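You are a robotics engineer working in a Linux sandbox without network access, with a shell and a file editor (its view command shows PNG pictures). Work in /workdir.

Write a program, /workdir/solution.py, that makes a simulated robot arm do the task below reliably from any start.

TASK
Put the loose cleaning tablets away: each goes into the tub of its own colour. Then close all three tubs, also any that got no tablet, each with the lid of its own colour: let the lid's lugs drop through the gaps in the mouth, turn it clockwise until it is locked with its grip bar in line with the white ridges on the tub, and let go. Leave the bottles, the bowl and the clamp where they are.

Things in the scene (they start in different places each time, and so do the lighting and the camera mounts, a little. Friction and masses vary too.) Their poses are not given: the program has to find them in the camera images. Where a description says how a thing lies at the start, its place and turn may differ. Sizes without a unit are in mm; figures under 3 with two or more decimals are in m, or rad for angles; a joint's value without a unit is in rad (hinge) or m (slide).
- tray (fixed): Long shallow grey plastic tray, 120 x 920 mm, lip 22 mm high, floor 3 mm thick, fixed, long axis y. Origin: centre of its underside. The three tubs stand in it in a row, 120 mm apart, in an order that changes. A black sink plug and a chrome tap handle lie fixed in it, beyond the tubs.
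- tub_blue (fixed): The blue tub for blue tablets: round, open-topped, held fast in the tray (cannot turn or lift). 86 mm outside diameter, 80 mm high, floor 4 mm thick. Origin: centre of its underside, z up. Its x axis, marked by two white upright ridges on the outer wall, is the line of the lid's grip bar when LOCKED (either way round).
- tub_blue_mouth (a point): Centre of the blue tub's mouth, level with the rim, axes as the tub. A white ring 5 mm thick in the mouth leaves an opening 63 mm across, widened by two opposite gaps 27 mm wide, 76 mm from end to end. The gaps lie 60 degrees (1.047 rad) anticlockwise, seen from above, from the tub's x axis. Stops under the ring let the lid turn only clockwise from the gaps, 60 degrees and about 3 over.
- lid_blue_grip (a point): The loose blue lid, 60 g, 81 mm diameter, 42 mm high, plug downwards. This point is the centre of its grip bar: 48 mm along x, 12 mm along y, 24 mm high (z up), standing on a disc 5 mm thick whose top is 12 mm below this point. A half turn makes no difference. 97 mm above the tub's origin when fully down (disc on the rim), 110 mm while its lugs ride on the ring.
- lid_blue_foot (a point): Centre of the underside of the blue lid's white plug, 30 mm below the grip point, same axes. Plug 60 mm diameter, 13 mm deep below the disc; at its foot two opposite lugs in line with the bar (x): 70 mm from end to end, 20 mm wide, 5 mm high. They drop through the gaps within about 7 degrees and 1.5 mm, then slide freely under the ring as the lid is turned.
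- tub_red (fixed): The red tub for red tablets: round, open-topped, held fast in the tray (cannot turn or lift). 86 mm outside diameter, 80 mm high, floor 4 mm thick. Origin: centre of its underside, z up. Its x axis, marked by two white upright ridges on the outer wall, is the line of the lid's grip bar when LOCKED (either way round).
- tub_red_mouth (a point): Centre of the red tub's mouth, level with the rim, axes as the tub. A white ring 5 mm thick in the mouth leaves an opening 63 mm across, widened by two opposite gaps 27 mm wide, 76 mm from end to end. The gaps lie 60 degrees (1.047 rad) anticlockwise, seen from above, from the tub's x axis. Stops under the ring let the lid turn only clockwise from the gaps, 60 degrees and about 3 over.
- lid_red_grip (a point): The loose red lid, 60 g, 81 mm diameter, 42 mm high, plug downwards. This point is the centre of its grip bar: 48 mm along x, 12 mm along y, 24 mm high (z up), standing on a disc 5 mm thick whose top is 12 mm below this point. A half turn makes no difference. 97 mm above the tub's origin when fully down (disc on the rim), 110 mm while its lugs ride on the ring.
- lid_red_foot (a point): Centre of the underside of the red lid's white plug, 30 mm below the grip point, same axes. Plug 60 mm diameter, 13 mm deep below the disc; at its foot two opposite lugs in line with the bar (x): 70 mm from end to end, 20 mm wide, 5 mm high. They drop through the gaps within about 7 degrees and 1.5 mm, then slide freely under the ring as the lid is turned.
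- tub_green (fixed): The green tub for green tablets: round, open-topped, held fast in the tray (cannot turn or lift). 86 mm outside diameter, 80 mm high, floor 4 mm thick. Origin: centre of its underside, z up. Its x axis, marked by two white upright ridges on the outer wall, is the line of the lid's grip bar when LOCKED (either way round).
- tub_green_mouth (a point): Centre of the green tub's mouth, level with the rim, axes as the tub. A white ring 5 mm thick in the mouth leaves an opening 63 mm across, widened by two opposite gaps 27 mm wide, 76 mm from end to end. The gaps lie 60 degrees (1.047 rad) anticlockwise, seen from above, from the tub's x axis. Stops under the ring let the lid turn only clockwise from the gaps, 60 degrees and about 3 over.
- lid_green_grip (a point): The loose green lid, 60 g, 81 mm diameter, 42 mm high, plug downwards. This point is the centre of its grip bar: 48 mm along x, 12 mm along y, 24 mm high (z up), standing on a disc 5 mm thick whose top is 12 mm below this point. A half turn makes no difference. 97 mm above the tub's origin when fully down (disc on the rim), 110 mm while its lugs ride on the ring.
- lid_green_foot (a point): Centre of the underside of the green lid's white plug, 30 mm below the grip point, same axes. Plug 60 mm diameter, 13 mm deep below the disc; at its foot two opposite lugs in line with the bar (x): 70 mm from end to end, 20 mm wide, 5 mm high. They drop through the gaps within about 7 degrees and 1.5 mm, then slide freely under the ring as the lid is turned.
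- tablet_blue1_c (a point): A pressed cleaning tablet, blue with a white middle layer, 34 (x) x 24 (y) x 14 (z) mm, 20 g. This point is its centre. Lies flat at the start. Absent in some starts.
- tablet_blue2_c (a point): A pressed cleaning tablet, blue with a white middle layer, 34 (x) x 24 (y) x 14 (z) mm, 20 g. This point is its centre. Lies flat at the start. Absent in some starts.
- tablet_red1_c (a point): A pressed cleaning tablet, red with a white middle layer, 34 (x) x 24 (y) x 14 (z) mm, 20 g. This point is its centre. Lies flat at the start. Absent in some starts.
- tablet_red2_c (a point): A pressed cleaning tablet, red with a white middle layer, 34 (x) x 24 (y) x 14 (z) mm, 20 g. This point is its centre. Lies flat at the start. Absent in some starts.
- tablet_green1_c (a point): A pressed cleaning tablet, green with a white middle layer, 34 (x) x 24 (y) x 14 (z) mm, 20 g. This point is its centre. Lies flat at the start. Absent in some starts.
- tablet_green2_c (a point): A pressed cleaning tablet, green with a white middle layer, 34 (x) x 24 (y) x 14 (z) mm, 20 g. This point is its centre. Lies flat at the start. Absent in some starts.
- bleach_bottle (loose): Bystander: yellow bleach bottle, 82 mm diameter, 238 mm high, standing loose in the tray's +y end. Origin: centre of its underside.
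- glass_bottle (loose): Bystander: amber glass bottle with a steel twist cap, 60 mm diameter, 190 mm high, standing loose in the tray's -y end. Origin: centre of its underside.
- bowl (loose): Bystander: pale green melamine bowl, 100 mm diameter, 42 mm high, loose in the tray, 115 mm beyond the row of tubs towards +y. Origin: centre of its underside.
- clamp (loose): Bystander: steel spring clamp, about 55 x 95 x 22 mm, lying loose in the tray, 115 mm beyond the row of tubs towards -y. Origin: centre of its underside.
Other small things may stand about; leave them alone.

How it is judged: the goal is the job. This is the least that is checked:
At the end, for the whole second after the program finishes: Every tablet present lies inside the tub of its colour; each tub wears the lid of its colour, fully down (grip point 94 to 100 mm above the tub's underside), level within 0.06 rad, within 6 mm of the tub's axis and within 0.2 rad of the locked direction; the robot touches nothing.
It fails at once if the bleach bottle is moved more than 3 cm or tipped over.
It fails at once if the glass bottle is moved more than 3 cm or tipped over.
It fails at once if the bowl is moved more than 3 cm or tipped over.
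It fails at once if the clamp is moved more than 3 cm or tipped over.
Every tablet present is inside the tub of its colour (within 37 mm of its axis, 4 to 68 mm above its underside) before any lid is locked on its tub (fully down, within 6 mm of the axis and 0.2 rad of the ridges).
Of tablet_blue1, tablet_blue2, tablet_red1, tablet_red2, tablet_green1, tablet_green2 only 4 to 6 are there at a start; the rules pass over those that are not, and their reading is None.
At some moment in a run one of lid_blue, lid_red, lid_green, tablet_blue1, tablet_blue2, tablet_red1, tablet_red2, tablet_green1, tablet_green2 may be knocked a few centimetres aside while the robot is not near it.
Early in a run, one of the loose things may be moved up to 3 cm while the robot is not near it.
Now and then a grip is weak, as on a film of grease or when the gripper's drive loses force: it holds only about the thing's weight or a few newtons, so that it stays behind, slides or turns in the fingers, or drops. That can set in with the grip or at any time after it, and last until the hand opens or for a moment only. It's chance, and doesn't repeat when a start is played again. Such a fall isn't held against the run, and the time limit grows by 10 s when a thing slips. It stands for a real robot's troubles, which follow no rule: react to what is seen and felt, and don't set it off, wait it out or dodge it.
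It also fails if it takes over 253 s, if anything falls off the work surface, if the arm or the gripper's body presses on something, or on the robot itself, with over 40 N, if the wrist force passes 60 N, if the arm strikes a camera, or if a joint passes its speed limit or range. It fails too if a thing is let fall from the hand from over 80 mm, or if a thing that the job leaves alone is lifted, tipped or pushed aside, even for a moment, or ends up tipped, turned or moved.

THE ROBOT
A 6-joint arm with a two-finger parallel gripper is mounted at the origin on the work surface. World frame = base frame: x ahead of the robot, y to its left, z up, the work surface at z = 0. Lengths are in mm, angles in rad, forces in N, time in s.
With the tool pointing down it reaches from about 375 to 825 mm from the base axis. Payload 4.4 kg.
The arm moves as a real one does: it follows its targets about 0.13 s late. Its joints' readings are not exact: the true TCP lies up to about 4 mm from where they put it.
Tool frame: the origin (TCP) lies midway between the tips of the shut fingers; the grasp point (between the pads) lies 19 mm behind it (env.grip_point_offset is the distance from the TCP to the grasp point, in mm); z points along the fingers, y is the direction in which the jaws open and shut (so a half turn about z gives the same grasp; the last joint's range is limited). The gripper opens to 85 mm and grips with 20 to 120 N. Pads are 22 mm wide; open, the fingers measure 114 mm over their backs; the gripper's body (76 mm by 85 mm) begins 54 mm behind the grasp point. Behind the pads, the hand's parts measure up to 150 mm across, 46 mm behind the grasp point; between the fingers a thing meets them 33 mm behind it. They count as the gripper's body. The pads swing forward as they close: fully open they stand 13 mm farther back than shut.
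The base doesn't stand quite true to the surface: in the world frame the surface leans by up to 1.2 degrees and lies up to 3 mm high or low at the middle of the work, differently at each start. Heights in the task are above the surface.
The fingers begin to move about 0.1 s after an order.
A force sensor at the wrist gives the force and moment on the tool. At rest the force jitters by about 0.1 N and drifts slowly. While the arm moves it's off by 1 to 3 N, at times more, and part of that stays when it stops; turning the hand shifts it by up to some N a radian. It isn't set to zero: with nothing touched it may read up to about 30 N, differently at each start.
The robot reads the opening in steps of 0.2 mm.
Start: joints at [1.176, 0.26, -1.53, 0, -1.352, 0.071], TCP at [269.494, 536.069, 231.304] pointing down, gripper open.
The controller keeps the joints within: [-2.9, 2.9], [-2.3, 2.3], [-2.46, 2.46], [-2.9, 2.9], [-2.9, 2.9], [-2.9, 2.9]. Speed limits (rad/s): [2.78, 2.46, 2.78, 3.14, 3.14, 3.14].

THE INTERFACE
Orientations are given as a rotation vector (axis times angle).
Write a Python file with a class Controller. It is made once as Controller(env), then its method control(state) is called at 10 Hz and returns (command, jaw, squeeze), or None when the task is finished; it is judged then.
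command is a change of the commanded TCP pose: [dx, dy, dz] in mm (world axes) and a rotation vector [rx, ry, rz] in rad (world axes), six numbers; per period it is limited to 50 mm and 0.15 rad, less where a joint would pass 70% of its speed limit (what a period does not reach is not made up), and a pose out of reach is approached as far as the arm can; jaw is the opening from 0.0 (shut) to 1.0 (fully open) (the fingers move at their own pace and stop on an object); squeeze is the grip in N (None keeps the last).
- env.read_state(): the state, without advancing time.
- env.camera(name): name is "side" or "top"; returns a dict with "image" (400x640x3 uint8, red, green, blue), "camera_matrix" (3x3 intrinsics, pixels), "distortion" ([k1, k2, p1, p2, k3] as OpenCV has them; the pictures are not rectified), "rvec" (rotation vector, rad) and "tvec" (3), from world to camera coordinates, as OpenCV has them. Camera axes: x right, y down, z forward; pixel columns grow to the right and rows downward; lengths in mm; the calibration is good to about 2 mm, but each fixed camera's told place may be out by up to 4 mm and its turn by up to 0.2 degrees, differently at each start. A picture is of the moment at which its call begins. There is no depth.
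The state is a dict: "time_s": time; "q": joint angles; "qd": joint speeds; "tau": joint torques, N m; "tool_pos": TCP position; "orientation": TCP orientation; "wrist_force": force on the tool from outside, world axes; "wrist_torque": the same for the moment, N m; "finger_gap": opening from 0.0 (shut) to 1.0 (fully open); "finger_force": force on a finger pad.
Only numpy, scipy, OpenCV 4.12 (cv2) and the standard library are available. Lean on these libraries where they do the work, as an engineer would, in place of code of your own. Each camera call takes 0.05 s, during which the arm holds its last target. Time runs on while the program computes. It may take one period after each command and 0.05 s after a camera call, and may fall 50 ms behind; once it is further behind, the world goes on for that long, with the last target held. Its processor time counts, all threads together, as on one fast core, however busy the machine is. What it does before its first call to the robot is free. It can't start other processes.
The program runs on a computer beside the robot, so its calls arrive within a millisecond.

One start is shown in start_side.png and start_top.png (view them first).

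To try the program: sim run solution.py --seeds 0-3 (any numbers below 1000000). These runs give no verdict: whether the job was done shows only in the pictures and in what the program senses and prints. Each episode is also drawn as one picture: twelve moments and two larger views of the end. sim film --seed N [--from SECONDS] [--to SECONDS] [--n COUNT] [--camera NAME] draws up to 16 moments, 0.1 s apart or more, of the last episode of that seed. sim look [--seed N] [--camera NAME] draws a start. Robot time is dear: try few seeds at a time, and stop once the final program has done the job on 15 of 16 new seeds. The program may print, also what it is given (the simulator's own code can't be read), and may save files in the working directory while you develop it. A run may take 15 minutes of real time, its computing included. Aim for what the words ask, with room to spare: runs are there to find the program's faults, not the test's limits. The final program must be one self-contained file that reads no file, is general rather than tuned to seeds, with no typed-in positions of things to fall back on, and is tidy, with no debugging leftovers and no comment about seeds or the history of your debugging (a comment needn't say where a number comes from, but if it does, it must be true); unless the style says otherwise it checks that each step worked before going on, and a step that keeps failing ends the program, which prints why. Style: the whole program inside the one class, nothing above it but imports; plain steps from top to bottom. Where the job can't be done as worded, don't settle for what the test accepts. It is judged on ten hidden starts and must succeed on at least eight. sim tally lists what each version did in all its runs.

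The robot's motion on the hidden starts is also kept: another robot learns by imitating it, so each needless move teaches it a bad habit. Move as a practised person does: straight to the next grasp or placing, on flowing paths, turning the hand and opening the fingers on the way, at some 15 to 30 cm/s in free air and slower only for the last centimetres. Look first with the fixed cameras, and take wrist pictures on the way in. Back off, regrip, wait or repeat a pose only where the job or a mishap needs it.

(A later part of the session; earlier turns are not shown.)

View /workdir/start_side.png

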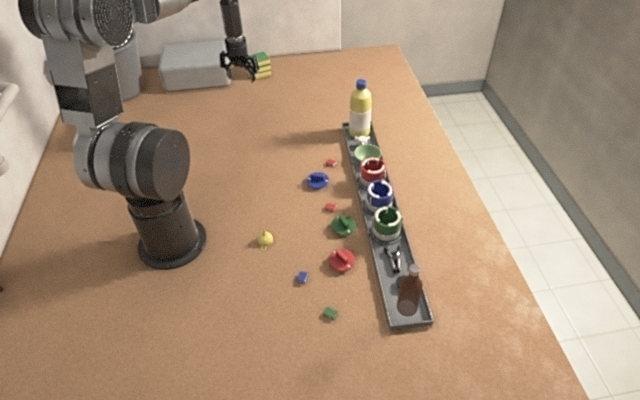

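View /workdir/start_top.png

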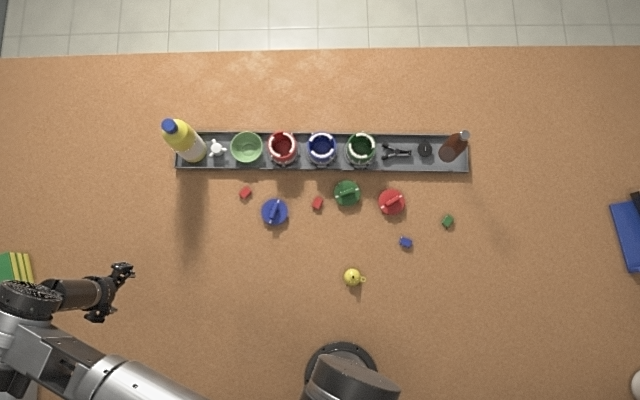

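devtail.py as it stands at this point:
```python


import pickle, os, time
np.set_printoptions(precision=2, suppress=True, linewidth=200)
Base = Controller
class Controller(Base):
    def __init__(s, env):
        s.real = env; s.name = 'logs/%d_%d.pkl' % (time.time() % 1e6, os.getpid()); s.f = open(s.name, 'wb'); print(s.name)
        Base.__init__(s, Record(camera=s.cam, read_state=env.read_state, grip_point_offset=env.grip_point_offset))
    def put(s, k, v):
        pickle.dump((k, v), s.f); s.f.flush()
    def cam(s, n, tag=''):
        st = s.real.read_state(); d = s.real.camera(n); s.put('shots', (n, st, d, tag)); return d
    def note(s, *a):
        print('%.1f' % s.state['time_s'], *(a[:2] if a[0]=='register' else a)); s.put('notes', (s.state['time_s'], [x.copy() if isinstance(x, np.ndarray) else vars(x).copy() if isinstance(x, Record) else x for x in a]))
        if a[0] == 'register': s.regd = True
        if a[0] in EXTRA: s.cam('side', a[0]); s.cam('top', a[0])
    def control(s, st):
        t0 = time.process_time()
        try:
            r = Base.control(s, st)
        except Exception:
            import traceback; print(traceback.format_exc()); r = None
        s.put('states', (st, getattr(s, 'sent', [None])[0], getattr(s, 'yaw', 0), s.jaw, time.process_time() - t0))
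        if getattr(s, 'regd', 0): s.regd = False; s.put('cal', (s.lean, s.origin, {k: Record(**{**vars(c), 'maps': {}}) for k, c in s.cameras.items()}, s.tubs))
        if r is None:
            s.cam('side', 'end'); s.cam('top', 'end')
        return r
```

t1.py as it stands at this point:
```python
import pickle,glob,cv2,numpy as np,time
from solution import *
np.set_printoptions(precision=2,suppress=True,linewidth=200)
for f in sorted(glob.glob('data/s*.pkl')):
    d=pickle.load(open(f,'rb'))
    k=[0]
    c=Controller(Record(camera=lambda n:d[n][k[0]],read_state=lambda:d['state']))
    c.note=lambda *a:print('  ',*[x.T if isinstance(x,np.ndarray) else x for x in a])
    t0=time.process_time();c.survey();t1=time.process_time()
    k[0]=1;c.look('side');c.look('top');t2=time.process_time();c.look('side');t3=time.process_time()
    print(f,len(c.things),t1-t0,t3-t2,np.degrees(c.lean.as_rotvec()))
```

```bash
cd /workdir; cp solution.py old1.py; cat > solution.py <<'E'
from collections import Counter
from itertools import product
from types import SimpleNamespace as Record

import cv2
import numpy as np
from scipy.optimize import least_squares
from scipy.spatial.transform import Rotation


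class Controller:
    """Puts the tablets into their tubs, then locks the three lids.

    All places are in the table frame (mm, table top at z = 0), which the first pictures fix.
    A pose is (x, y, z, yaw): of the underside for a loose thing, and of the mouth, with yaw
    along the gaps, for a tub. The steps are generators that yield one command per period.
    """

    COLOURS = ("blue", "red", "green")
    RIM = 83.0                  # height of the tubs' rims
    PLUG = 13.0                 # depth of a lid's plug
    DISC = 18.0                 # top of a lid's disc above its foot
    MARK = 33.0                 # radius of the two white marks on a lid's disc
    LOCK_TURN = np.pi / 3
    TIP_HEIGHT = {"tablet": 5.0, "lid": 23.0}   # fingertips above the underside of a gripped thing
    SQUEEZE = {"tablet": 25.0, "lid": 40.0}
    FULL_JAW = 85.0
    SENSOR = 184.0              # force sensor behind the TCP
    PERIOD = 0.1
    TRIES = 5
    CELL = 2.0                  # cell size of the maps seen from above
    MAP = (200.0, 860.0, -620.0, 620.0)
    UP = np.array([0.0, 0.0, 1.0])
    DOWN = Rotation.from_rotvec([np.pi, 0, 0])

    class Failure(Exception):
        """A step that cannot be done; the text says why."""

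    def __init__(self, env):
        cv2.setNumThreads(1)
        self.env = env
        x0, x1, y0, y1 = self.MAP
        self.X, self.Y = np.mgrid[x0:x1:self.CELL, y0:y1:self.CELL]
        self.cameras = {}
        self.things = []            # loose lids and tablets whose place is known
        self.to_do = Counter()      # how many of each (kind, colour) are still to be put away
        self.locked = []
        self.jaw, self.squeeze, self.speed = self.FULL_JAW, self.SQUEEZE["tablet"], 0.0
        # Kalman filter for the TCP's reading error: an offset and two slopes for each axis.
        self.error_fit = np.zeros(9)
        self.error_doubt = np.diag([3.0, 0.007, 0.007] * 2 + [2.5, 0.004, 0.004]) ** 2
        self.steps = self.job()

    def control(self, state):
        self.state = state
        try:
            return next(self.steps, None)
        except self.Failure as why:
            print("Stopped:", why)
            return None

    # ------------------------------------------------------------------ the job

    def job(self):
        self.survey()
        for kind, put_away in (("tablet", self.stow_tablet), ("lid", self.close_tub)):
            misses = Counter()
            while (yield from self.find_all(kind)):
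                thing = self.choose_next(kind)
                name = f"the {thing.colour} {kind}"
                trouble = (yield from self.pick_up(thing)) or (yield from put_away(thing))
                if trouble:
                    print(f"{self.state['time_s']:.1f} s: {name} {trouble}")
                    misses[name] += 1
                    if misses[name] >= self.TRIES:
                        raise self.Failure(f"{name} was tried {self.TRIES} times and last {trouble}")
                else:
                    self.to_do[kind, thing.colour] -= 1
        yield from self.travel([self.pos + 45 * self.UP])
        yield from self.wait(2)
        print("Done: the tablets are put away and the three lids are locked.")

    def find_all(self, kind):
        """Make sure that every remaining thing of a kind is in sight; say whether any remains."""
        def missing():
            known = Counter((t.kind, t.colour) for t in self.things)
            self.to_do |= known
            return [colour for (k, colour) in self.to_do - known if k == kind]

        for swing in (0.6, -1.2):
            if missing():
                yield from self.look_with_arm_aside(swing)
        if missing():
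            raise self.Failure(f"the {missing()[0]} {kind} is not to be seen lying on the table")
        return any(t.kind == kind for t in self.things)

    def choose_next(self, kind):
        """The nearest thing, with hemmed-in ones left until their neighbours are gone."""
        return min((t for t in self.things if t.kind == kind),
                   key=lambda t: np.linalg.norm(t.pose[:2] - self.pos[:2]) + 500 * (self.plan_grasp(t).room < 5))

    def pick_up(self, thing):
        """Grip a thing. Like the steps below, this returns what went wrong, or None."""
        grasp = self.plan_grasp(thing)
        cruise = self.cruise_height()
        way = [[*grasp.place[:2], cruise], grasp.place]
        if self.pos[2] < cruise - 20:
            way.insert(0, [*self.pos[:2], cruise])
        yield from self.travel(way, grasp.yaw, grasp.opening, until=lambda: (
            np.linalg.norm(self.pos[:2] - grasp.place[:2]) < 10 and self.pos[2] < grasp.place[2] + 70))

        view = self.picture("side")
        if self.has_gone(view, thing):
            self.update_things(view)
            return "had been moved"
        self.locate_hand(view)

        creep = 0 if grasp.room >= 4 else 20
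        yield from self.travel([grasp.place + creep * self.UP], grasp.yaw, end_speed=12, until=self.guard(8))
        yield from self.creep_down(grasp.place)
        self.things = [t for t in self.things if t is not thing]
        if self.pos[2] > grasp.place[2] + 8:
            yield from self.rise_and_look()
            return "could not be reached"
        yield from self.grip(thing.kind)
        if not self.holding():
            yield from self.rise_and_look()
            return "was missed"
        self.hang = thing.pose[:3] - self.tcp()
        return None

    def stow_tablet(self, tablet):
        mouth = self.tubs[tablet.colour]
        wide = self.gap() > 29
        yaw = self.nearest_yaw(mouth[3] + np.pi / 2, mouth) if wide else self.yaw
        inside = mouth[:3] - (10 if wide else 18) * self.UP
        way = self.way_to_tub(mouth, radius=25, height=self.RIM + 26)
        yield from self.travel(way + [mouth[:3] + 4 * self.UP], yaw, end_speed=30,
                               until=lambda: not self.holding())
        if self.holding():
            yield from self.creep_down(inside, speed=30)
        if not self.holding():
            if np.linalg.norm(self.tcp()[:2] - mouth[:2]) > 14:
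                yield from self.rise_and_look()
                return "slipped out of the fingers"
        elif self.pos[2] > self.RIM - 3:
            yield from self.put_back(tablet)
            return "caught on the tub's mouth"
        yield from self.let_go(4)
        return None

    def close_tub(self, lid):
        mouth = self.tubs[lid.colour]
        yaw = self.nearest_yaw(mouth[3], mouth, then=-self.LOCK_TURN)
        way = self.way_to_tub(mouth, radius=50, height=self.RIM + 17 - self.hang[2])
        yield from self.travel(way[:-1] + [way[-1] - 4 * self.UP], yaw, end_speed=25,
                               until=lambda: not self.holding())
        self.hang[:2] = 0
        nudge = np.zeros(3)
        for _ in range(self.TRIES):
            if not self.holding() and not (yield from self.regrip_on_tub(lid, mouth)):
                yield from self.rise_and_look()
                return "slipped out of the fingers"
            self.locate_held_lid(lid)
            if (yield from self.seat_lid(lid, mouth, nudge)) and (yield from self.lock_lid(lid, mouth)):
                self.locked.append(lid.colour)
                yield from self.let_go(14)
                return None
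        yield from self.put_back(lid)
        return "did not go into its tub"

    def seat_lid(self, lid, mouth, nudge):
        """Lower the lugs through the gaps. If the lid catches, lift it clear and adjust the nudge."""
        goal = mouth[:3] + nudge - self.hang
        rest = self.wrench()
        for tick in range(60):
            off = goal - self.tcp()
            above = self.pos[2] - goal[2]
            lowest = -self.PLUG if above < 1.5 or np.linalg.norm(off[:2]) < 0.6 or tick > 15 else 2.0
            above = max(above - self.PERIOD * np.clip(4 * above, 10, 35), min(above, lowest))
            steer = 0.5 * np.clip(off[:2], -1.5, 1.5)
            yield self.order([*(goal[:2] + steer), goal[2] + above], self.yaw)
            push = self.wrench() - rest
            if push[2] > 5 or np.linalg.norm(push[:2]) > 20 or -off[2] < 1.2 - self.PLUG:
                break
        self.pos[2] = max(self.pos[2], self.tcp()[2] - (0.0 if push[2] > 5 else 1.5))
        yield from self.wait(1)

        foot = self.sight_lid(lid.colour, mouth[:3] + (self.tcp() - goal)[2] * self.UP, self.yaw, (1.5, 1.5, 10))
        if foot is not None:
            self.hang[2] = foot[2] - self.tcp()[2]
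        depth = self.RIM - (self.tcp() + self.hang)[2]
        if depth > self.PLUG - 3:
            return self.holding()
        if push[2] > 5 and self.holding():
            print(f"{self.state['time_s']:.1f} s: the {lid.colour} lid caught on the ring")
            # The moment about the lid's foot shows on which side it rests.
            moment = 1000 * push[3:] + np.cross((self.SENSOR - self.hang[2]) * self.UP, push[:3])
            away = np.array([moment[1], -moment[0], 0.0])
            if foot is None or np.linalg.norm(foot[:2] - mouth[:2] - nudge[:2]) < 1.5:
                nudge += 1.2 * away / (np.linalg.norm(away) + 1e-6)
            yield from self.travel([self.pos + (max(depth, 0) + 3) * self.UP])
            yield from self.wait(2)
        return False

    def lock_lid(self, lid, mouth):
        """Turn the seated lid to the ridges and check it. If it is not locked, turn it back."""
        start = self.yaw
        yield from self.turn_lid(start - self.LOCK_TURN)
        down = mouth[:3] - self.PLUG * self.UP
        foot = self.sight_lid(lid.colour, down, self.yaw, (1, 1, 10))
        turned = abs(self.hand_yaw() - (start - self.LOCK_TURN)) < 0.08
        if turned and self.holding() and (foot is None or foot[2] < down[2] + 5):
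            return True
        print(f"{self.state['time_s']:.1f} s: the {lid.colour} lid did not lock")
        yield from self.turn_lid(start)
        return False

    def turn_lid(self, yaw):
        """Turn about the lid's axis, giving way to the forces from the tub."""
        start, rest = self.yaw, self.wrench()
        reach = self.hang @ self.heading(start)
        axis = self.pos + reach * self.heading(start)
        shares = (1 - np.cos(np.linspace(0, np.pi, 14)[1:])) / 2
        for share in [*shares, 1.0]:
            now = start + share * (yaw - start)
            yield self.order(axis - reach * self.heading(now), now)
            push = self.wrench() - rest
            axis += 0.025 * (push[:3] - np.clip(push[:3], -3, 3))
            if push[5] * np.sign(start - yaw) > 1.2:
                yield self.order(self.pos, self.hand_yaw())
                return

    # ------------------------------------------------------------------ mishaps

    def regrip_on_tub(self, lid, mouth):
        """Take hold again of a lid that has slipped onto its tub."""
        if np.linalg.norm(self.pos[:2] - mouth[:2]) > 25:
            return False
        self.jaw = 40.0
        yield from self.wait(5)
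        for height in (0.0, -self.PLUG):
            foot = self.sight_lid(lid.colour, mouth[:3] + height * self.UP, self.yaw, (4, 4, 6))
            if foot is not None:
                place = foot + self.TIP_HEIGHT["lid"] * self.UP
                yield from self.travel([[*place[:2], self.pos[2]]])
                yield from self.creep_down(place)
                yield from self.grip("lid")
                self.hang = foot - self.tcp()
                return self.holding()
        return False

    def put_back(self, thing):
        """Set the held thing down where it was taken, so that it can be gripped afresh."""
        place = thing.pose[:3] - self.hang[2] * self.UP
        cruise = self.RIM + 40 - self.hang[2]
        yield from self.travel([[*self.pos[:2], cruise], [*place[:2], cruise], place + 18 * self.UP],
                               self.nearest_yaw(thing.pose[3], place), end_speed=10)
        yield from self.creep_down(place)
        yield from self.let_go(14)
        yield from self.rise_and_look()

    def rise_and_look(self):
        """Lift the empty hand out of the line of sight and look for what it left or lost."""
        fell = self.tcp()[2] > 75
        yield from self.travel([[*self.pos[:2], max(self.pos[2], self.cruise_height())]], jaw=45.0)
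        yield from self.wait(2)
        self.update_things(self.picture("top"))
        if not fell:
            self.update_things(self.picture("side"))

    def look_with_arm_aside(self, swing):
        bearing = np.clip(np.arctan2(self.pos[1], self.pos[0]) + swing, -1.1, 1.2)
        aside = 460 * self.heading(bearing) + 150 * self.UP
        yield from self.travel([[*self.pos[:2], max(self.pos[2], 150)], aside], self.nearest_yaw(self.yaw, aside))
        yield from self.wait(2)
        self.look()

    # ------------------------------------------------------------------ planning

    def cruise_height(self):
        return self.RIM + (58 if self.locked else 32)

    def nearest_yaw(self, yaw, place, then=0.0):
        """The nearest half-turn twin of a yaw that keeps the last joint in range, also after a further turn."""
        options = yaw + np.pi * np.arange(-3, 4)
        twist = options - np.arctan2(place[1], place[0])
        options = options[(np.abs(twist) < 2.5) & (np.abs(twist + then) < 2.5)]
        return options[np.argmin(np.abs(options - self.yaw))]

    def obstacles(self, but=None):
        """Points (x, y, height) that cover whatever the hand has to keep clear of."""
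        x, y = np.mgrid[-48:49:3.0, -48:49:3.0].reshape(2, -1)
        r = np.hypot(x, y)
        bar = (np.abs(x) <= 24) & (np.abs(y) <= 6)
        shapes = {"tablet": 14.0 * ((np.abs(x) <= 18) & (np.abs(y) <= 12)),
                  "lid": np.where(bar, 42.0, self.DISC * (r <= 41)),
                  "tub": self.RIM * (r <= 46)}
        placed = [(t.pose, shapes[t.kind]) for t in self.things if t is not but]
        for colour, mouth in self.tubs.items():
            placed.append((mouth * [1, 1, 0, 1], shapes["tub"]))
            if colour in self.locked:
                placed.append((mouth - [0, 0, self.PLUG, self.LOCK_TURN], shapes["lid"]))
        points = [self.place_points(pose, np.column_stack([x, y, h])[h > 0]) for pose, h in placed]
        return np.vstack(points + [self.scenery])

    def plan_grasp(self, thing):
        """The hand pose and opening with the most room round the fingers and the least turning."""
        height = thing.pose[2] + self.TIP_HEIGHT[thing.kind]
        points = self.obstacles(but=thing)
        points = points[np.linalg.norm(points[:, :2] - thing.pose[:2], axis=1) < 105]
        if thing.kind == "lid":
            sides = [(0.0, 12, 0.0)]
        else:
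            sides = [(0.0, 24, 0.0), (np.pi / 2, 34, 4.0), (0.35, 33, 5.0), (-0.35, 33, 5.0)]
        best = None
        for (turn, width, penalty), margin, shift in product(sides, (12, 7), (0, -6, 6)):
            yaw = self.nearest_yaw(thing.pose[3] + turn, thing.pose)
            place = np.array([*thing.pose[:2], height]) + shift * self.heading(yaw)
            x = np.abs((points - place) @ self.heading(yaw))
            y = np.abs((points - place) @ self.heading(yaw + np.pi / 2))
            half = width / 2 + margin
            room = margin
            # The hand as boxes: lower end above the fingertips, half width, half span.
            for above, half_x, half_y in ((0, 11, half + 10), (20, 14, half + 15), (45, 20, half + 33),
                                          (73, 38, 43), (85, 15, 68)):
                high = points[:, 2] > height + above - 3
                room = np.maximum(x - half_x, y - half_y)[high].min(initial=room)
            score = min(room, 9) - penalty - 0.35 * abs(shift) - 0.5 * abs(yaw - self.yaw)
            if best is None or score > best.score:
                best = Record(place=place, yaw=yaw, opening=2 * half, room=room, score=score)
            if best.room >= 9:
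                break
        return best

    def way_to_tub(self, mouth, radius, height):
        """Up, over what is in the way, and in from the front, so as to pass over no other tub."""
        start = self.pos[:2] - mouth[:2]
        slope = np.clip((start @ self.along) / (start @ self.front), -0.7, 0.7)
        gate = mouth[:2] + min(radius + 50, 0.9 * start @ self.front) * (self.front + slope * self.along)
        points = self.obstacles()
        line = np.linspace(self.pos[:2], gate, 20)[:-2]
        near = np.linalg.norm(points[:, None, :2] - line, axis=2).min(1) < radius
        lift = min(points[near, 2].max(initial=42) + 26 - self.hang[2], height + 20)
        if start @ self.front < radius + 85:
            lift = max(lift, height)
        return [np.array(p) for p in ([*self.pos[:2], lift], [*gate, max(height, lift)], [*mouth[:2], height])]

    # ------------------------------------------------------------------ moving

    def order(self, pos, yaw):
        """The command that takes the target to a place and yaw, the hand square to the table."""
        self.pos, self.yaw = np.array(pos, float), yaw
        place = self.lean.apply(self.pos - self.reading_error(self.pos)) + self.origin
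        turn = self.lean * Rotation.from_rotvec(yaw * self.UP) * self.DOWN
        command = np.concatenate([place - self.sent[0], (turn * self.sent[1].inv()).as_rotvec()])
        self.sent = place, turn
        return command, float(np.clip(self.jaw / self.FULL_JAW, 0, 1)), self.squeeze

    def wait(self, ticks):
        self.speed = 0.0
        for _ in range(ticks):
            yield self.order(self.pos, self.yaw)

    def travel(self, points, yaw=None, jaw=None, end_speed=10.0, until=lambda: False):
        """One flowing move past the points, with the hand turned and the fingers set on the way."""
        points = np.array([self.pos, *points], float)
        curve, t = [points[:1]], np.linspace(0, 1, 24)[:, None]
        for before, corner, after in zip(points, points[1:], points[2:]):
            back, on = (leg * min(0.5, 70 / (np.linalg.norm(leg) + 1e-6)) for leg in (before - corner, after - corner))
            curve.append(corner + back * (1 - t) ** 2 + on * t ** 2)
        curve = np.vstack(curve + [points[-1:]])
        run = np.r_[0, np.cumsum(np.linalg.norm(np.diff(curve, axis=0), axis=1) + 1e-6)]
        s, ds = np.linspace(0, run[-1], int(run[-1] / 2.5) + 4, retstep=True)
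        curve = np.column_stack([np.interp(s, run, c) for c in curve.T])
        share = np.clip((s - min(25, 0.2 * s[-1])) / (s[-1] - min(85, 0.4 * s[-1])), 0, 1)
        yaws = self.yaw + (0.0 if yaw is None else yaw - self.yaw) * share ** 2 * (3 - 2 * share)

        bend = np.linalg.norm(np.gradient(np.gradient(curve, ds, axis=0), ds, axis=0), axis=1)
        speed = np.min([np.full_like(s, 270), np.sqrt(700 / (bend + 1e-6)),
                        1.35 / (np.abs(np.gradient(yaws, ds)) + 1e-6),
                        max(self.speed, 25) + 5 * s, end_speed + 3.5 * (s[-1] - s)], axis=0)
        speed = np.sqrt(np.min(speed ** 2 + 2 * 450 * np.abs(s[:, None] - s), axis=1))
        times = np.r_[0, np.cumsum(2 * ds / (speed[1:] + speed[:-1]))]

        for now in np.linspace(0, times[-1], int(times[-1] / self.PERIOD) + 2)[1:]:
            # Inside a tub's mouth the fingers have no room to open.
            if jaw is not None and (self.tcp()[2] > self.RIM + 5 or self.ahead_of_row(self.pos) > 60):
                self.jaw = jaw
            self.speed = np.interp(now, times, speed)
            yield self.order([np.interp(now, times, c) for c in curve.T], np.interp(now, times, yaws))
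            if until():
                return

    def guard(self, limit):
        """A test for contact from now on. On contact the target is pulled back to the hand."""
        rest = self.wrench()
        self.touched = False

        def test():
            if np.linalg.norm((self.wrench() - rest)[:3]) > limit:
                self.pos[2] = self.tcp()[2] + 2
                self.touched = True
            return self.touched
        return test

    def creep_down(self, place, speed=8.0):
        """Finish a descent slowly, unless it has met something."""
        if not self.touched:
            contact = self.guard(6)
            while self.pos[2] > place[2] + 0.01 and not contact():
                yield self.order([*place[:2], max(place[2], self.pos[2] - speed * self.PERIOD)], self.yaw)
        self.touched = False
        yield from self.wait(1)

    def grip(self, kind):
        self.jaw, self.squeeze = 0.0, self.SQUEEZE[kind]
        yield from self.wait(2)
        for _ in range(15):
            before = self.gap()
            yield from self.wait(1)
            if before - self.gap() < 0.5 or self.state["finger_force"] > 0.7 * self.squeeze:
                break

    def let_go(self, slack):
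        """Open the fingers a little, and look at the table while they move."""
        self.jaw = self.gap() + slack
        yield from self.wait(1)
        self.look()
        yield from self.wait(1)

    # ------------------------------------------------------------------ feeling

    def reading(self):
        return self.lean.inv().apply(self.state["tool_pos"] - self.origin)

    def error_rows(self, place):
        return np.kron(np.eye(3), [1, *(place[:2] - self.middle)])

    def reading_error(self, place):
        return self.error_rows(place) @ self.error_fit

    def tcp(self):
        place = self.reading()
        return place + self.reading_error(place)

    def hand_turn(self):
        return self.lean.inv() * Rotation.from_rotvec(self.state["orientation"])

    def hand_yaw(self):
        x_axis = self.hand_turn().apply([1, 0, 0])
        return self.yaw + np.arctan2(x_axis @ self.heading(self.yaw + np.pi / 2), x_axis @ self.heading(self.yaw))

    def wrench(self):
        return np.concatenate([self.state["wrist_force"], self.state["wrist_torque"]])

    def gap(self):
        return self.FULL_JAW * self.state["finger_gap"]

    def holding(self):
        return 7 < self.gap() < 38

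    def learn_error(self, direction, surplus, sigma):
        """Take in that the hand is farther along a direction than thought, unless that is implausible."""
        row = direction @ self.error_rows(self.reading())
        spread = row @ self.error_doubt @ row + sigma ** 2
        if surplus ** 2 < 12 * spread:
            gain = self.error_doubt @ row / spread
            self.error_fit += gain * surplus
            self.error_doubt -= np.outer(gain, row @ self.error_doubt)
            self.pos += self.error_rows(self.pos) @ gain * surplus

    # ------------------------------------------------------------------ the first look

    def survey(self):
        """Find everything in both pictures, fix the table frame, and compare the hand with its readings."""
        top, side = self.picture("top"), self.picture("side")
        for view in (top, side):
            view.cam.table = view.bare
        self.tubs = self.find_tubs(top)
        self.mark_out_table()
        found = [[Record(kind="tub", colour=c, pose=p) for c, p in tubs.items()] + self.find_things(view, [])
                 for view, tubs in ((top, self.tubs), (side, self.find_tubs(side, self.tubs)))]
        self.register_cameras(*found)
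        top.cam, side.cam = self.cameras["top"], self.cameras["side"]
        self.things = [t for t in found[0] if t.kind != "tub"]
        self.mark_out_table()
        self.update_things(side)
        self.scenery = self.find_scenery(top)
        self.to_do.update(("lid", colour) for colour in self.COLOURS)

        self.sent = self.state["tool_pos"], Rotation.from_rotvec(self.state["orientation"])
        self.pos, self.yaw, self.touched = self.reading(), 0.0, False
        self.yaw = self.hand_yaw()
        for view in (top, side):
            self.locate_hand(view, cluttered=True)

    def mark_out_table(self):
        """The row of tubs, and the zone in front of the tray where loose things can be picked up."""
        places = np.array([mouth[:2] for mouth in self.tubs.values()])
        self.row = places.mean(0)
        self.along = np.linalg.svd(places - self.row)[2][0]
        self.along *= np.sign(self.along[1])
        self.front = np.array([-self.along[1], self.along[0]])
        if not np.allclose(np.sort((places - self.row) @ self.along), [-120, 0, 120], atol=10):
            raise self.Failure("the three tubs were not found standing in a row")
        reach = np.hypot(self.X, self.Y)
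        self.zone = (self.ahead_of_row(np.dstack([self.X, self.Y])) > 56) & (reach > 310) & (reach < 825)

    def ahead_of_row(self, place):
        return (place[..., :2] - self.row) @ self.front

    def register_cameras(self, in_top, in_side):
        """Adjust both cameras and the table plane until the two pictures agree, and move the poses to suit."""
        told = [self.cameras["top"], self.cameras["side"]]
        level = {"tub": 0.0, "lid": self.DISC, "tablet": 12.0}
        noise = {"tub": 0.15, "lid": 0.2, "tablet": 0.5}

        def point(thing):
            return thing.pose[:3] + level[thing.kind] * self.UP

        pairs = [(a, b) for a, b in product(in_top, in_side)
                 if (a.kind, a.colour) == (b.kind, b.colour) and np.linalg.norm(a.pose[:2] - b.pose[:2]) < 28]
        pixels = [self.project(cam, [point(pair[k]) for pair in pairs]) for k, cam in enumerate(told)]
        heights = np.array([point(a)[2] for a, _ in pairs])
        sigma = np.array([[noise[a.kind]] for a, _ in pairs])
        self.middle = np.mean([a.pose[:2] for a, _ in pairs], 0)
        pivot = np.array([*self.middle, 0])
        spread = np.array(([2.2] * 3 + [0.0016] * 3) * 2 + [0.011, 0.011, 2.0])

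        def adjusted(p):
            p = p * spread
            lean = Rotation.from_rotvec([p[12], p[13], 0])
            origin = pivot + p[14] * self.UP - lean.apply(pivot)
            return lean, origin, [Record(K=cam.K, dist=cam.dist, table=cam.table, maps={},
                                         at=lean.inv().apply(cam.at + d[:3] - origin),
                                         R=cam.R @ (Rotation.from_rotvec(d[3:]) * lean).as_matrix())
                                  for cam, d in zip(told, (p[:6], p[6:12]))]

        def residual(p):
            top, side = adjusted(p)[2]
            miss = (self.project(side, self.unproject(top, pixels[0], heights)) - pixels[1]) / sigma
            return np.concatenate([(miss / (1 + (miss / 2) ** 2) ** 0.25).ravel(), p])

        self.lean, self.origin, (top, side) = adjusted(least_squares(residual, np.zeros(15)).x)
        self.cameras = {"top": top, "side": side}
        for thing in in_top:
            thing.pose[:2] = self.unproject(top, self.project(told[0], [point(thing)]), point(thing)[2])[0, :2]

    def find_scenery(self, top):
        """Obstacle points for the tray, the bottles at its ends and anything else that is not bare table."""
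        cells = np.dstack([self.X, self.Y])
        ahead, aside = self.ahead_of_row(cells), np.abs((cells - self.row) @ self.along)
        other = (self.from_above(top, top.bare, 16.0) < 0.5) & (ahead > 75)
        for thing in self.things:
            other &= np.linalg.norm(cells - thing.pose[:2], axis=2) > {"lid": 54, "tablet": 32}[thing.kind]
        height = 100.0 * cv2.morphologyEx(other.astype(np.uint8), cv2.MORPH_OPEN, np.ones((7, 7)))
        height[(np.abs(ahead) < 61) & (aside < 500)] = 22.0
        height[(np.abs(ahead) < 50) & (aside > 180) & (aside < 500)] = 45.0
        height[(np.abs(ahead) < 45) & (aside > 350) & (aside < 500)] = 240.0
        points = np.dstack([cells, height])[::2, ::2].reshape(-1, 3)
        return points[points[:, 2] > 0]

    def find_tubs(self, view, guesses=None):
        """The mouths' poses, by matching the white ring with its two gaps."""
        white = self.from_above(view, view.white, self.RIM)
        x, y = np.mgrid[-44:45:self.CELL, -44:45:self.CELL]
        disc = np.hypot(x, y) < 42

        def match(yaw):
            c, s = np.cos(yaw), np.sin(yaw)
            ring = self.cover(self.ring_outline(c * x + s * y, c * y - s * x)[None])
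            return cv2.filter2D(white, -1, ((ring - ring[disc].mean()) * disc).astype(np.float32))

        yaws = [mouth[3] for mouth in guesses.values()] if guesses else np.arange(0, np.pi, np.pi / 10)
        scores = np.array([match(yaw) for yaw in yaws])
        tubs = {}
        for colour in self.COLOURS:
            if guesses:
                likely = np.hypot(self.X - guesses[colour][0], self.Y - guesses[colour][1]) < 28
            else:
                likely = cv2.blur(self.from_above(view, view.masks[colour], self.RIM), (17, 17)) > 0.6
            k, i, j = np.unravel_index(np.argmax(scores * likely), scores.shape)
            yaw = guesses[colour][3] if guesses else yaws[k]
            tubs[colour] = self.fit_mouth(view, np.array([self.X[i, j], self.Y[i, j], self.RIM, yaw]))
        return tubs

    # ------------------------------------------------------------------ keeping track of the loose things

    def look(self):
        for name in ("top", "side"):
            self.update_things(self.picture(name))

    def update_things(self, view):
        self.things = [t for t in self.things if not self.has_gone(view, t)]
        self.things += self.find_things(view, self.things)

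    def outline(self, thing, grow):
        """Points round the top edge of a lid's disc or of a tablet."""
        angles = np.linspace(0, 2 * np.pi, 32, endpoint=False)
        x, y = np.cos(angles), np.sin(angles)
        if thing.kind == "lid":
            edge = [(40.5 + grow) * x, (40.5 + grow) * y, np.full(32, self.DISC)]
        else:
            square = np.maximum(np.abs(x), np.abs(y))
            edge = [(17 + grow) * x / square, (12 + grow) * y / square, np.full(32, 14.0)]
        return self.place_points(thing.pose, np.column_stack(edge))

    def has_gone(self, view, thing):
        """Whether bare table shows where a thing should be."""
        return self.sample(view.bare, self.project(view.cam, self.outline(thing, -3))).mean() > 0.2

    def in_full_view(self, view, thing):
        """Whether the arm leaves a thing's surroundings uncovered."""
        uncovered = view.bare | ~view.cam.table | np.any(list(view.masks.values()), 0)
        return self.sample(uncovered, self.project(view.cam, self.outline(thing, 14))).mean() > 0.8

    def find_things(self, view, known):
        """The lids and tablets in a picture, other than the known ones."""
        things = []

        def erase(mask, thing):
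            cells = (self.outline(thing, 9)[:, :2] - self.MAP[::2]) / self.CELL
            cv2.fillConvexPoly(mask, np.rint(cells[:, ::-1]).astype(np.int32), 0)

        for colour in self.COLOURS:
            mask = self.from_above(view, view.masks[colour], 16.0) * self.zone
            lids = [t for t in known if (t.kind, t.colour) == ("lid", colour)]
            for thing in known:
                if thing.colour == colour:
                    erase(mask, thing)
            for kind, size, least in [("lid", 31, 0.65)] + [("tablet", 13, 0.42)] * 2:
                _, filled, _, (j, i) = cv2.minMaxLoc(cv2.blur(mask, (size, size)))
                if filled < least or not self.to_be_expected(kind, colour, lids):
                    continue
                thing = Record(kind=kind, colour=colour, pose=np.array([self.X[i, j], self.Y[i, j], 0.0, 0.0]))
                if kind == "lid":
                    thing.pose = self.fit_lid(view, colour, thing.pose)
                    lids.append(thing)
                else:
                    thing.pose = self.fit_tablet(view, colour, thing.pose, lids)
                erase(mask, thing)
                if self.in_full_view(view, thing):
                    things.append(thing)
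        for tablet, lid in product(things, known + things):
            if (tablet.kind, lid.kind) == ("tablet", "lid") and np.linalg.norm(tablet.pose[:2] - lid.pose[:2]) < 38:
                tablet.pose[2] = self.DISC
        return things

    def to_be_expected(self, kind, colour, lids):
        return kind == "tablet" or not (lids or colour in self.locked)

    # ------------------------------------------------------------------ the hand and the lid in it

    def hand_parts(self):
        """Corner points of the gripper's convex parts: (across the pads, along the jaws, behind the TCP)."""
        swing = np.arcsin((self.gap() / 2 - 5.7) / 57.5)
        y, h = self.gap() / 2 + 7.5, 102 - 57.5 * np.cos(swing)
        knuckle = (y + 18, h + 4.5)
        crank = (30.6 + 31.7 * np.cos(0.66 - swing), 108 - 31.7 * np.sin(0.66 - swing))
        links = [((y - 4, h - 41), (y - 4, h - 8), 11, 3.3), ((y - 2, h - 34), (y, h), 7, 5.5),
                 ((y, h), knuckle, 6, 4.5), (knuckle, crank, 11, 4), (crank, (30.6, 108), 11, 4),
                 ((y, h), (13.2, 102), 15, 3)]
        parts = [[(x, side * (end[0] + dy), end[1] + dh)
                  for end, x, dy, dh in product((a, b), (-half, half), (-r, r), (-r, r))]
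                 for a, b, half, r in links for side in (1, -1)]
        circle = [(np.cos(a), np.sin(a)) for a in np.linspace(0, 2 * np.pi, 16)]
        parts.append([(0, -34, 69), (0, 34, 69)] + [(36 * c, 36 * s, z) for c, s in circle for z in (126, 177)])
        parts.append([(28 * c, 28 * s, z) for c, s in circle for z in (150, 260)])
        return [np.array(part) - [0, 0, 3.5] for part in parts]

    def locate_hand(self, view, cluttered=False):
        """Match the gripper's dark outline in a picture, to learn the error of the TCP's reading."""
        tcp, axes = self.tcp(), self.hand_turn().as_matrix() * [1, -1, -1]
        centre = tcp + 55 * self.UP
        box = self.window(view, centre, 100)
        seen = np.minimum(view.light[box], 1)
        drawn = np.zeros(np.multiply(seen.shape, 8), np.uint8)
        for part in self.hand_parts():
            pixels = (self.project(view.cam, tcp + part @ axes.T) - [box[1].start, box[0].start]) * 8 + 3.5
            cv2.fillConvexPoly(drawn, cv2.convexHull(np.rint(pixels).astype(np.int32)), 255)
        drawn = cv2.resize(drawn, seen.shape[::-1], interpolation=cv2.INTER_AREA) / np.float32(-255)
        seen, drawn = (np.dstack([cv2.Sobel(a, -1, 1, 0), cv2.Sobel(a, -1, 0, 1)]) for a in (seen, drawn))
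        if not cluttered:
            seen *= cv2.erode(view.cam.table[box].astype(np.uint8), np.ones((3, 3)))[..., None]
        score = cv2.matchTemplate(seen, drawn[6:-6, 6:-6], cv2.TM_CCORR_NORMED)
        _, best, _, (j, i) = cv2.minMaxLoc(score[1:-1, 1:-1])
        if best > 0.3:
            pixel = self.project(view.cam, [centre]) + self.peak(score, i + 1, j + 1) - 6
            shift = self.unproject(view.cam, pixel, centre[2])[0] - centre
            ray = centre - view.cam.at
            across = np.cross(ray, self.UP)
            for direction, sigma in ((across, 1.0), (np.cross(ray, across), 1.5)):
                direction = direction / np.linalg.norm(direction)
                self.learn_error(direction, direction @ (tcp + shift - self.tcp()), sigma)

    def locate_held_lid(self, lid):
        """Measure where the lid hangs in the hand, which also takes out the reading error here."""
        foot = self.sight_lid(lid.colour, self.tcp() + self.hang, self.hand_yaw(), (4, 4, 1.5), moving=True)
        if foot is not None:
            self.hang = foot - self.tcp()

    def sight_lid(self, colour, guess, yaw, doubt, moving=False):
        """A lid's foot, from its white marks in both cameras, or None if no mark is seen.

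        The doubt about the guess settles what one camera alone cannot tell.
        """
        shots = [(self.picture(name), self.tcp()) for name in ("side", "top")]
        sightings = []
        for (view, tcp), end in product(shots, (1, -1)):
            offset = end * self.MARK * self.heading(yaw) + self.DISC * self.UP + moving * (tcp - self.tcp())
            if mark := self.find_mark(view, colour, guess + offset):
                sightings.append((view.cam, offset, *mark))
        if not sightings:
            return None
        if len({id(cam) for cam, *_ in sightings}) > 1:
            doubt = np.maximum(doubt, 5)

        def residual(foot):
            misses = [(self.project(cam, foot + offset) - pixel) / sigma for cam, offset, pixel, sigma in sightings]
            return np.concatenate(misses + [(foot - guess) / doubt])
        return least_squares(residual, guess, loss="soft_l1", f_scale=2.0, max_nfev=15).x

    def find_mark(self, view, colour, place):
        """The pixel and uncertainty of a small white spot amid the lid's colour near a place, if there is one."""
        box = self.window(view, place, 24)
        white = view.white[box]
        spots = self.blur(white, 0.7) - self.blur(white, 1.6)
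        angles = np.linspace(0, 2 * np.pi, 16, endpoint=False)
        ring = 2.6 * np.column_stack([np.cos(angles), np.sin(angles)])
        best, best_score = None, 0.0
        for i, j in np.argwhere((spots == cv2.dilate(spots, np.ones((3, 3))))[3:-3, 3:-3]) + 3:
            coloured = self.sample(view.masks[colour][box], ring + [j, i]).mean()
            contrast = spots[i, j] / (np.median(self.sample(white, ring + [j, i])) + 5)
            if coloured > 0.72 and contrast > 0.22 and contrast * coloured > best_score:
                best_score = contrast * coloured
                best = self.peak(spots, i, j) + [box[1].start, box[0].start], 1.15 - coloured
        return best

    # ------------------------------------------------------------------ fitting shapes to a picture

    def fit_mouth(self, view, pose):
        box = self.window(view, pose[:3], 50)
        cut = self.slicer(view, box)
        seen = view.white[box] / np.percentile(view.white[box], 97)

        def residual(p):
            x, y = cut(p, 0, -2.5, -5)
            ring = self.ring_outline(x, y)
            inside = self.cover(np.hypot(x[:1], y[:1]) - 38)
            top = self.cover(ring[:1])
            layers = [self.blur(layer, 0.55) for layer in (top, (self.cover(ring) - top) * inside, inside)]
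            return self.misfit(seen, layers + [np.ones_like(top)], weight)

        for _ in range(2):
            weight = self.cover(np.hypot(*cut(pose, 0)) - 41.5)
            pose = self.refine(residual, pose)
        return pose

    def fit_lid(self, view, colour, pose):
        """The coloured outline gives the place, and the two white marks give the yaw."""
        box = self.window(view, pose[:3] + 20 * self.UP, 56)
        cut = self.slicer(view, box)
        seen, weight = self.colour_evidence(view, colour, box)
        white = view.white[box]
        spots = np.maximum(white - cv2.medianBlur(white, 5), 0) / (np.median(white) + 20)

        def residual(p):
            body, marks = self.lid_layers(cut, p)
            return np.concatenate([self.misfit(seen, [self.blur(body - marks, 1.3)], weight),
                                   (1.5 * face * (spots - self.blur(marks, 0.55))).ravel()])

        face = 0.0
        pose = self.refine(residual, pose, free=[0, 1])
        face = self.cover(np.hypot(*cut(pose, self.DISC)) - 39)
        return self.refine(residual, self.best_yaw(residual, pose, 20))

    def fit_tablet(self, view, colour, pose, lids):
        box = self.window(view, pose[:3] + 10 * self.UP, 30)
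        cut = self.slicer(view, box)
        seen, weight = self.colour_evidence(view, colour, box)
        for lid in lids:
            weight *= self.blur(self.lid_layers(cut, lid.pose)[0], 1.3) < 0.1

        def residual(p):
            x, y = cut(p, 14, 9, 5, 0)
            block = np.maximum(np.abs(x) - 17, np.abs(y) - 12)
            return self.misfit(seen, [self.blur(0.6 * self.cover(block[:1]) + 0.4 * self.cover(block), 1.3)], weight)

        pose = self.refine(residual, pose, free=[0, 1])
        return self.refine(residual, self.best_yaw(residual, pose, 6))

    def lid_layers(self, cut, pose):
        """How much of each pixel the lid covers, and how much its marks do."""
        x, y = cut(pose, self.DISC, self.PLUG)
        disc = self.cover(np.hypot(x, y) - 40.5)
        marks = self.cover(np.maximum(np.abs(np.abs(x[:1]) - self.MARK) - 5, np.abs(y[:1]) - 2))
        x, y = cut(pose, 18, 24, 30, 36, 42)
        bar = self.cover(np.maximum(np.abs(x) - 24, np.abs(y) - 6))
        return np.maximum(disc, bar), marks * (1 - bar)

    def colour_evidence(self, view, colour, box):
        """A colour's strength in each pixel, and weights that leave out things of other colours."""
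        tint = view.tint[box] * (-1 if colour == "green" else 1)
        own = view.masks[colour][box]
        others = np.any([view.masks[c][box] for c in self.COLOURS if c != colour], 0).astype(np.uint8)
        return tint / (np.percentile(tint[own], 60) if own.any() else 100), 1.0 - cv2.dilate(others, np.ones((3, 3)))

    def slicer(self, view, box):
        """A function that gives where the pixels' rays cross some levels of a thing, in the thing's axes."""
        rays = self.rays(view.cam, np.dstack(np.mgrid[box][::-1]))
        slope_x, slope_y = rays[..., 0] / rays[..., 2], rays[..., 1] / rays[..., 2]

        def cut(pose, *levels):
            eye = view.cam.at - pose[:3]
            depth = np.array(levels)[:, None, None] - eye[2]
            x, y = eye[0] + depth * slope_x, eye[1] + depth * slope_y
            c, s = np.cos(pose[3]), np.sin(pose[3])
            return c * x + s * y, c * y - s * x
        return cut

    @staticmethod
    def ring_outline(x, y):
        """Signed distance from the white ring in a mouth, with its gaps along x."""
        r = np.hypot(x, y)
        return np.maximum(np.maximum(31.5 - r, r - 38), 13.5 - np.abs(y))

    @staticmethod
    def cover(distance):
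        """The share of each pixel inside a shape, from its signed distances on one or more levels."""
        return np.clip(0.5 - distance.min(0) / 3.5, 0, 1)

    @staticmethod
    def misfit(seen, layers, weight):
        """What is left of a picture after the best mix of the layers is taken off."""
        columns = np.stack([(layer * weight).ravel() for layer in layers], 1)
        wanted = (seen * weight).ravel()
        return wanted - columns @ np.linalg.lstsq(columns, wanted, rcond=None)[0]

    @staticmethod
    def best_yaw(residual, pose, count):
        poses = [pose + [0, 0, 0, yaw] for yaw in np.linspace(0, np.pi, count, endpoint=False)]
        return min(poses, key=lambda p: np.sum(residual(p) ** 2))

    @staticmethod
    def refine(residual, pose, free=(0, 1, 3)):
        """Robust least squares over some of a pose's entries, which are scaled to start at 10."""
        units = np.diag([1, 1, 1, 0.03])[list(free)]
        best = least_squares(lambda p: residual(pose + (p - 10) @ units), np.full(len(free), 10.0), diff_step=0.02,
                             loss="soft_l1", f_scale=0.2, xtol=2e-3, ftol=1e-3, max_nfev=12)
        return pose + (best.x - 10) @ units

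    # ------------------------------------------------------------------ pictures and geometry

    def picture(self, name):
        """Take a picture and split it into layers. The tint is zero on the table and on anything grey."""
        self.state = self.env.read_state()
        shot = self.env.camera(name)
        if name not in self.cameras:
            turn = cv2.Rodrigues(np.asarray(shot["rvec"], float))[0]
            self.cameras[name] = Record(K=shot["camera_matrix"], dist=shot["distortion"], R=turn,
                                        at=-turn.T @ shot["tvec"], maps={})
        r, g, b = cv2.split(shot["image"].astype(np.float32))
        total = r + g + b + 15
        light = np.maximum(np.maximum(r, g), b)
        light /= np.median(light[::8, ::8])
        tint = r - 2 * g + b
        tint -= np.median((tint / total)[::8, ::8]) * total
        masks = {"red": (tint > 0.11 * total) & (r - b > 0.13 * total),
                 "green": (tint < -0.1 * total) & (g - r > 0.005 * total),
                 "blue": b - np.maximum(r, g) > 0.035 * total}
        bare = (np.abs(tint) < 0.06 * total) & (r - b > 0.11 * total) & (light > 0.35)
        return Record(cam=self.cameras[name], light=light, tint=tint, masks=masks, bare=bare,
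                      white=np.minimum(np.minimum(r, g), b))

    def from_above(self, view, layer, height):
        """A layer of a picture as a map of the plane at a height."""
        if height not in view.cam.maps:
            points = np.dstack([self.X, self.Y, np.full_like(self.X, height)])
            view.cam.maps[height] = self.project(view.cam, points).astype(np.float32)
        return cv2.remap(layer.astype(np.float32), view.cam.maps[height], None, cv2.INTER_LINEAR)

    def window(self, view, centre, radius):
        """The rows and columns of a picture that show a ball round a point."""
        u, v = np.rint(self.project(view.cam, centre)).astype(int)
        n = int(radius * view.cam.K[0, 0] / np.linalg.norm(centre - view.cam.at)) + 2
        rows, columns = view.white.shape
        return np.s_[max(v - n, 0):min(v + n + 1, rows), max(u - n, 0):min(u + n + 1, columns)]

    @staticmethod
    def project(cam, points):
        """Pixels of points. The lenses have radial distortion only."""
        p = (np.asarray(points, float) - cam.at) @ cam.R.T
        p = p[..., :2] / p[..., 2:]
        r2 = (p * p).sum(-1, keepdims=True)
        return p * (1 + r2 * (cam.dist[0] + r2 * (cam.dist[1] + r2 * cam.dist[4]))) * np.diag(cam.K)[:2] + cam.K[:2, 2]

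    @staticmethod
    def rays(cam, pixels):
        flat = cv2.undistortPoints(pixels.reshape(-1, 1, 2).astype(float), cam.K, cam.dist)
        return flat.reshape(pixels.shape) @ cam.R[:2] + cam.R[2]

    def unproject(self, cam, pixels, heights):
        rays = self.rays(cam, pixels)
        return cam.at + rays * ((heights - cam.at[2]) / rays[:, 2])[:, None]

    @staticmethod
    def sample(layer, pixels):
        u, v = np.clip(np.rint(pixels).astype(int), 0, np.array(layer.shape[::-1]) - 1).T
        return layer[v, u]

    @staticmethod
    def peak(layer, i, j):
        """The (column, row) of a maximum, to a fraction of a pixel."""
        steps = [0.5 * (a - c) / min(a - 2 * b + c, -1e-9) for a, b, c in (layer[i, j - 1:j + 2], layer[i - 1:i + 2, j])]
        return np.clip(steps, -1, 1) + [j, i]

    @staticmethod
    def blur(layer, sigma):
        return cv2.GaussianBlur(layer, (0, 0), sigma, borderType=cv2.BORDER_REPLICATE)

    @staticmethod
    def heading(yaw):
        return np.array([np.cos(yaw), np.sin(yaw), 0.0])

    def place_points(self, pose, points):
        return Rotation.from_rotvec(pose[3] * self.UP).apply(points) + pose[:3]
E
cat > devtail.py <<'E'


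import pickle, os, time
np.set_printoptions(precision=2, suppress=True, linewidth=200)
Base = Controller
class Controller(Base):
    def __init__(s, env):
        s.real = env; s.name = 'logs/%d_%d.pkl' % (time.time() % 1e6, os.getpid()); s.f = open(s.name, 'wb'); print(s.name); s.tag = ''
        Base.__init__(s, Record(camera=s.cam, read_state=env.read_state))
    def put(s, k, v):
        pickle.dump((k, v), s.f); s.f.flush()
    def cam(s, n):
        st = s.real.read_state(); d = s.real.camera(n); s.put('shots', (n, st, d, s.tag)); return d
    def note(s, *a):
        if VERBOSE: print('%.1f' % s.state['time_s'], *a)
        s.put('notes', (s.state['time_s'], a))
    def survey(s):
        Base.survey(s); s.put('cal', (s.lean, s.origin, {k: Record(**{**vars(c), 'maps': {}}) for k, c in s.cameras.items()}, s.tubs))
        s.note('survey', [(t.kind[0] + t.colour[0], t.pose[:2].round().tolist()) for t in s.things])
    def locate_hand(s, v, *a, **k):
        s.obs = []; Base.locate_hand(s, v, *a, **k); s.note('hand', s.reading(), np.array(s.obs), 'e', s.reading_error(s.reading()))
    def learn_error(s, d, x, sg):
        s.obs.append(x); Base.learn_error(s, d, x, sg)
    def find_mark(s, v, *a):
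        r = Base.find_mark(s, v, *a); s.nm += '-' if r is None else '%d' % min(9, (1.15 - r[1]) * 10); return r
    def sight_lid(s, c, g, yaw, *a, **k):
        s.nm = ''; s.tag = 'sight'; r = Base.sight_lid(s, c, g, yaw, *a, **k); s.tag = ''
        s.note('sight', c, s.nm, None if r is None else (r - s.tubs[c][:3]), 'vs tcp', None if r is None else r - s.tcp(), 'yaw', round(yaw, 3), 'e', s.reading_error(s.reading())); return r
    def update_things(s, v):
        b = list(s.things); Base.update_things(s, v)
        f = lambda A, B: [(t.kind[0] + t.colour[0], t.pose.round(1).tolist()) for t in A if not any(t is u for u in B)]
        if f(b, s.things) or f(s.things, b): s.note('gone', f(b, s.things), 'new', f(s.things, b))
    def grip(s, kind):
        if TOUCH and kind == 'tablet' and not hasattr(s, 'td') or TOUCH > 1 and kind == 'tablet':
            s.td = 1; p = s.pos.copy(); yield from s.wait(5); yield from s.creep_down(p - [0, 0, 16], 3.0)
            s.note('touch', s.reading(), s.tcp(), s.gap()); yield from s.travel([p]); yield from s.wait(5)
        yield from Base.grip(s, kind); s.note('grip', kind, round(s.gap(), 1), round(s.state['finger_force']), s.tcp(), s.tcp() - s.pos)
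    def plan_grasp(s, t):
        g = Base.plan_grasp(s, t); t.room = g.room; t.op = g.opening; return g
    def pick_up(s, t):
        s.note('pick', t.kind, t.colour, t.pose.copy(), 'room %.0f open %.0f' % (t.room, t.op)); return Base.pick_up(s, t)
    def control(s, st):
        t0 = time.process_time()
        try:
            r = Base.control(s, st)
        except Exception:
            import traceback; print(traceback.format_exc()); r = None
        s.put('states', (st, getattr(s, 'sent', [None])[0], getattr(s, 'yaw', 0), s.jaw, time.process_time() - t0))
        if r is None:
            s.tag = 'end'; s.cam('side'); s.cam('top')
        return r
E
cat > mk.sh <<'E'
(cat solution.py devtail.py; echo "VERBOSE=${1:-1}; TOUCH=${2:-0}") > dev.py
E
cat > t1.py <<'E'
import pickle,glob,cv2,numpy as np,time
from solution import *
np.set_printoptions(precision=2,suppress=True,linewidth=200)
for f in sorted(glob.glob('data/s*.pkl')):
    d=pickle.load(open(f,'rb'))
    k=[0]
    c=Controller(Record(camera=lambda n:d[n][k[0]],read_state=lambda:d['state']))
    t0=time.process_time();c.survey();t1=time.process_time()
    b=list(c.things);k[0]=1;c.look();t2=time.process_time()
    G=[c.plan_grasp(t) for t in c.things];t3=time.process_time();c.hang=np.zeros(3);c.way_to_tub(c.tubs['red'],50,100);t4=time.process_time()
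    print(f,len(c.things),all(x is y for x,y in zip(b,c.things)),np.array([t1-t0,t2-t1,t3-t2,t4-t3]),c.reading_error(c.reading()),[(t.kind[0],int(g.room),int(g.opening)) for t,g in zip(c.things,G)],len(c.scenery),(c.scenery[:,2]==100).sum())
    for i in range(40): c.control(d['state']) if 0 else None
E
OMP_NUM_THREADS=1 python3 t1.py
```

```text
data/s0_879.pkl 7 True [2.52 0.05 0.01 0.01] [0.52 6.59 4.12] [('l', 12, 36), ('t', 7, 38), ('t', 12, 48), ('l', 12, 36), ('t', 12, 48), ('l', 12, 36), ('t', 12, 48)] 7787 162
data/s1_884.pkl 7 True [1.9  0.06 0.01 0.01] [3.32 1.18 3.57] [('l', 12, 36), ('t', 12, 48), ('l', 12, 36), ('t', 12, 48), ('t', 12, 48), ('l', 12, 36), ('t', 12, 48)] 7788 170
data/s2_882.pkl 8 True [1.78 0.05 0.01 0.01] [5.34 5.52 3.2 ] [('l', 12, 36), ('t', 12, 48), ('t', 12, 48), ('l', 12, 36), ('t', 12, 48), ('t', 12, 48), ('l', 12, 36), ('t', 12, 48)] 7791 166
data/s3_880.pkl 8 True [1.94 0.04 0.02 0.01] [3.98 5.45 4.64] [('l', 12, 36), ('t', 12, 48), ('t', 7, 38), ('l', 12, 36), ('t', 12, 58), ('l', 12, 36), ('t', 12, 48), ('t', 12, 48)] 7798 173
data/s4_2073.pkl 7 True [1.69 0.05 0.01 0.01] [-0.13  2.96  4.4 ] [('l', 12, 36), ('t', 7, 38), ('l', 12, 36), ('t', 12, 48), ('t', 12, 48), ('l', 12, 36), ('t', 12, 48)] 7793 164
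data/s5_2076.pkl 9 True [1.81 0.05 0.02 0.01] [2.01 3.38 4.9 ] [('l', 12, 36), ('t', 12, 48), ('t', 7, 48), ('l', 12, 36), ('t', 12, 48), ('t', 12, 48), ('l', 12, 36), ('t', 12, 48), ('t', 12, 48)] 7775 159
data/s6_2082.pkl 8 True [1.84 0.05 0.01 0.01] [-2.07  2.41  2.85] [('l', 12, 36), ('t', 12, 48), ('t', 12, 48), ('l', 12, 36), ('t', 12, 48), ('t', 12, 48), ('l', 12, 36), ('t', 12, 48)] 7789 167
data/s7_2079.pkl 7 True [2.46 0.08 0.03 0.02] [0.39 5.01 1.11] [('l', 12, 36), ('t', 12, 48), ('l', 12, 36), ('t', 12, 48), ('l', 12, 36), ('t', 7, 38), ('t', 12, 48)] 7762 153
```

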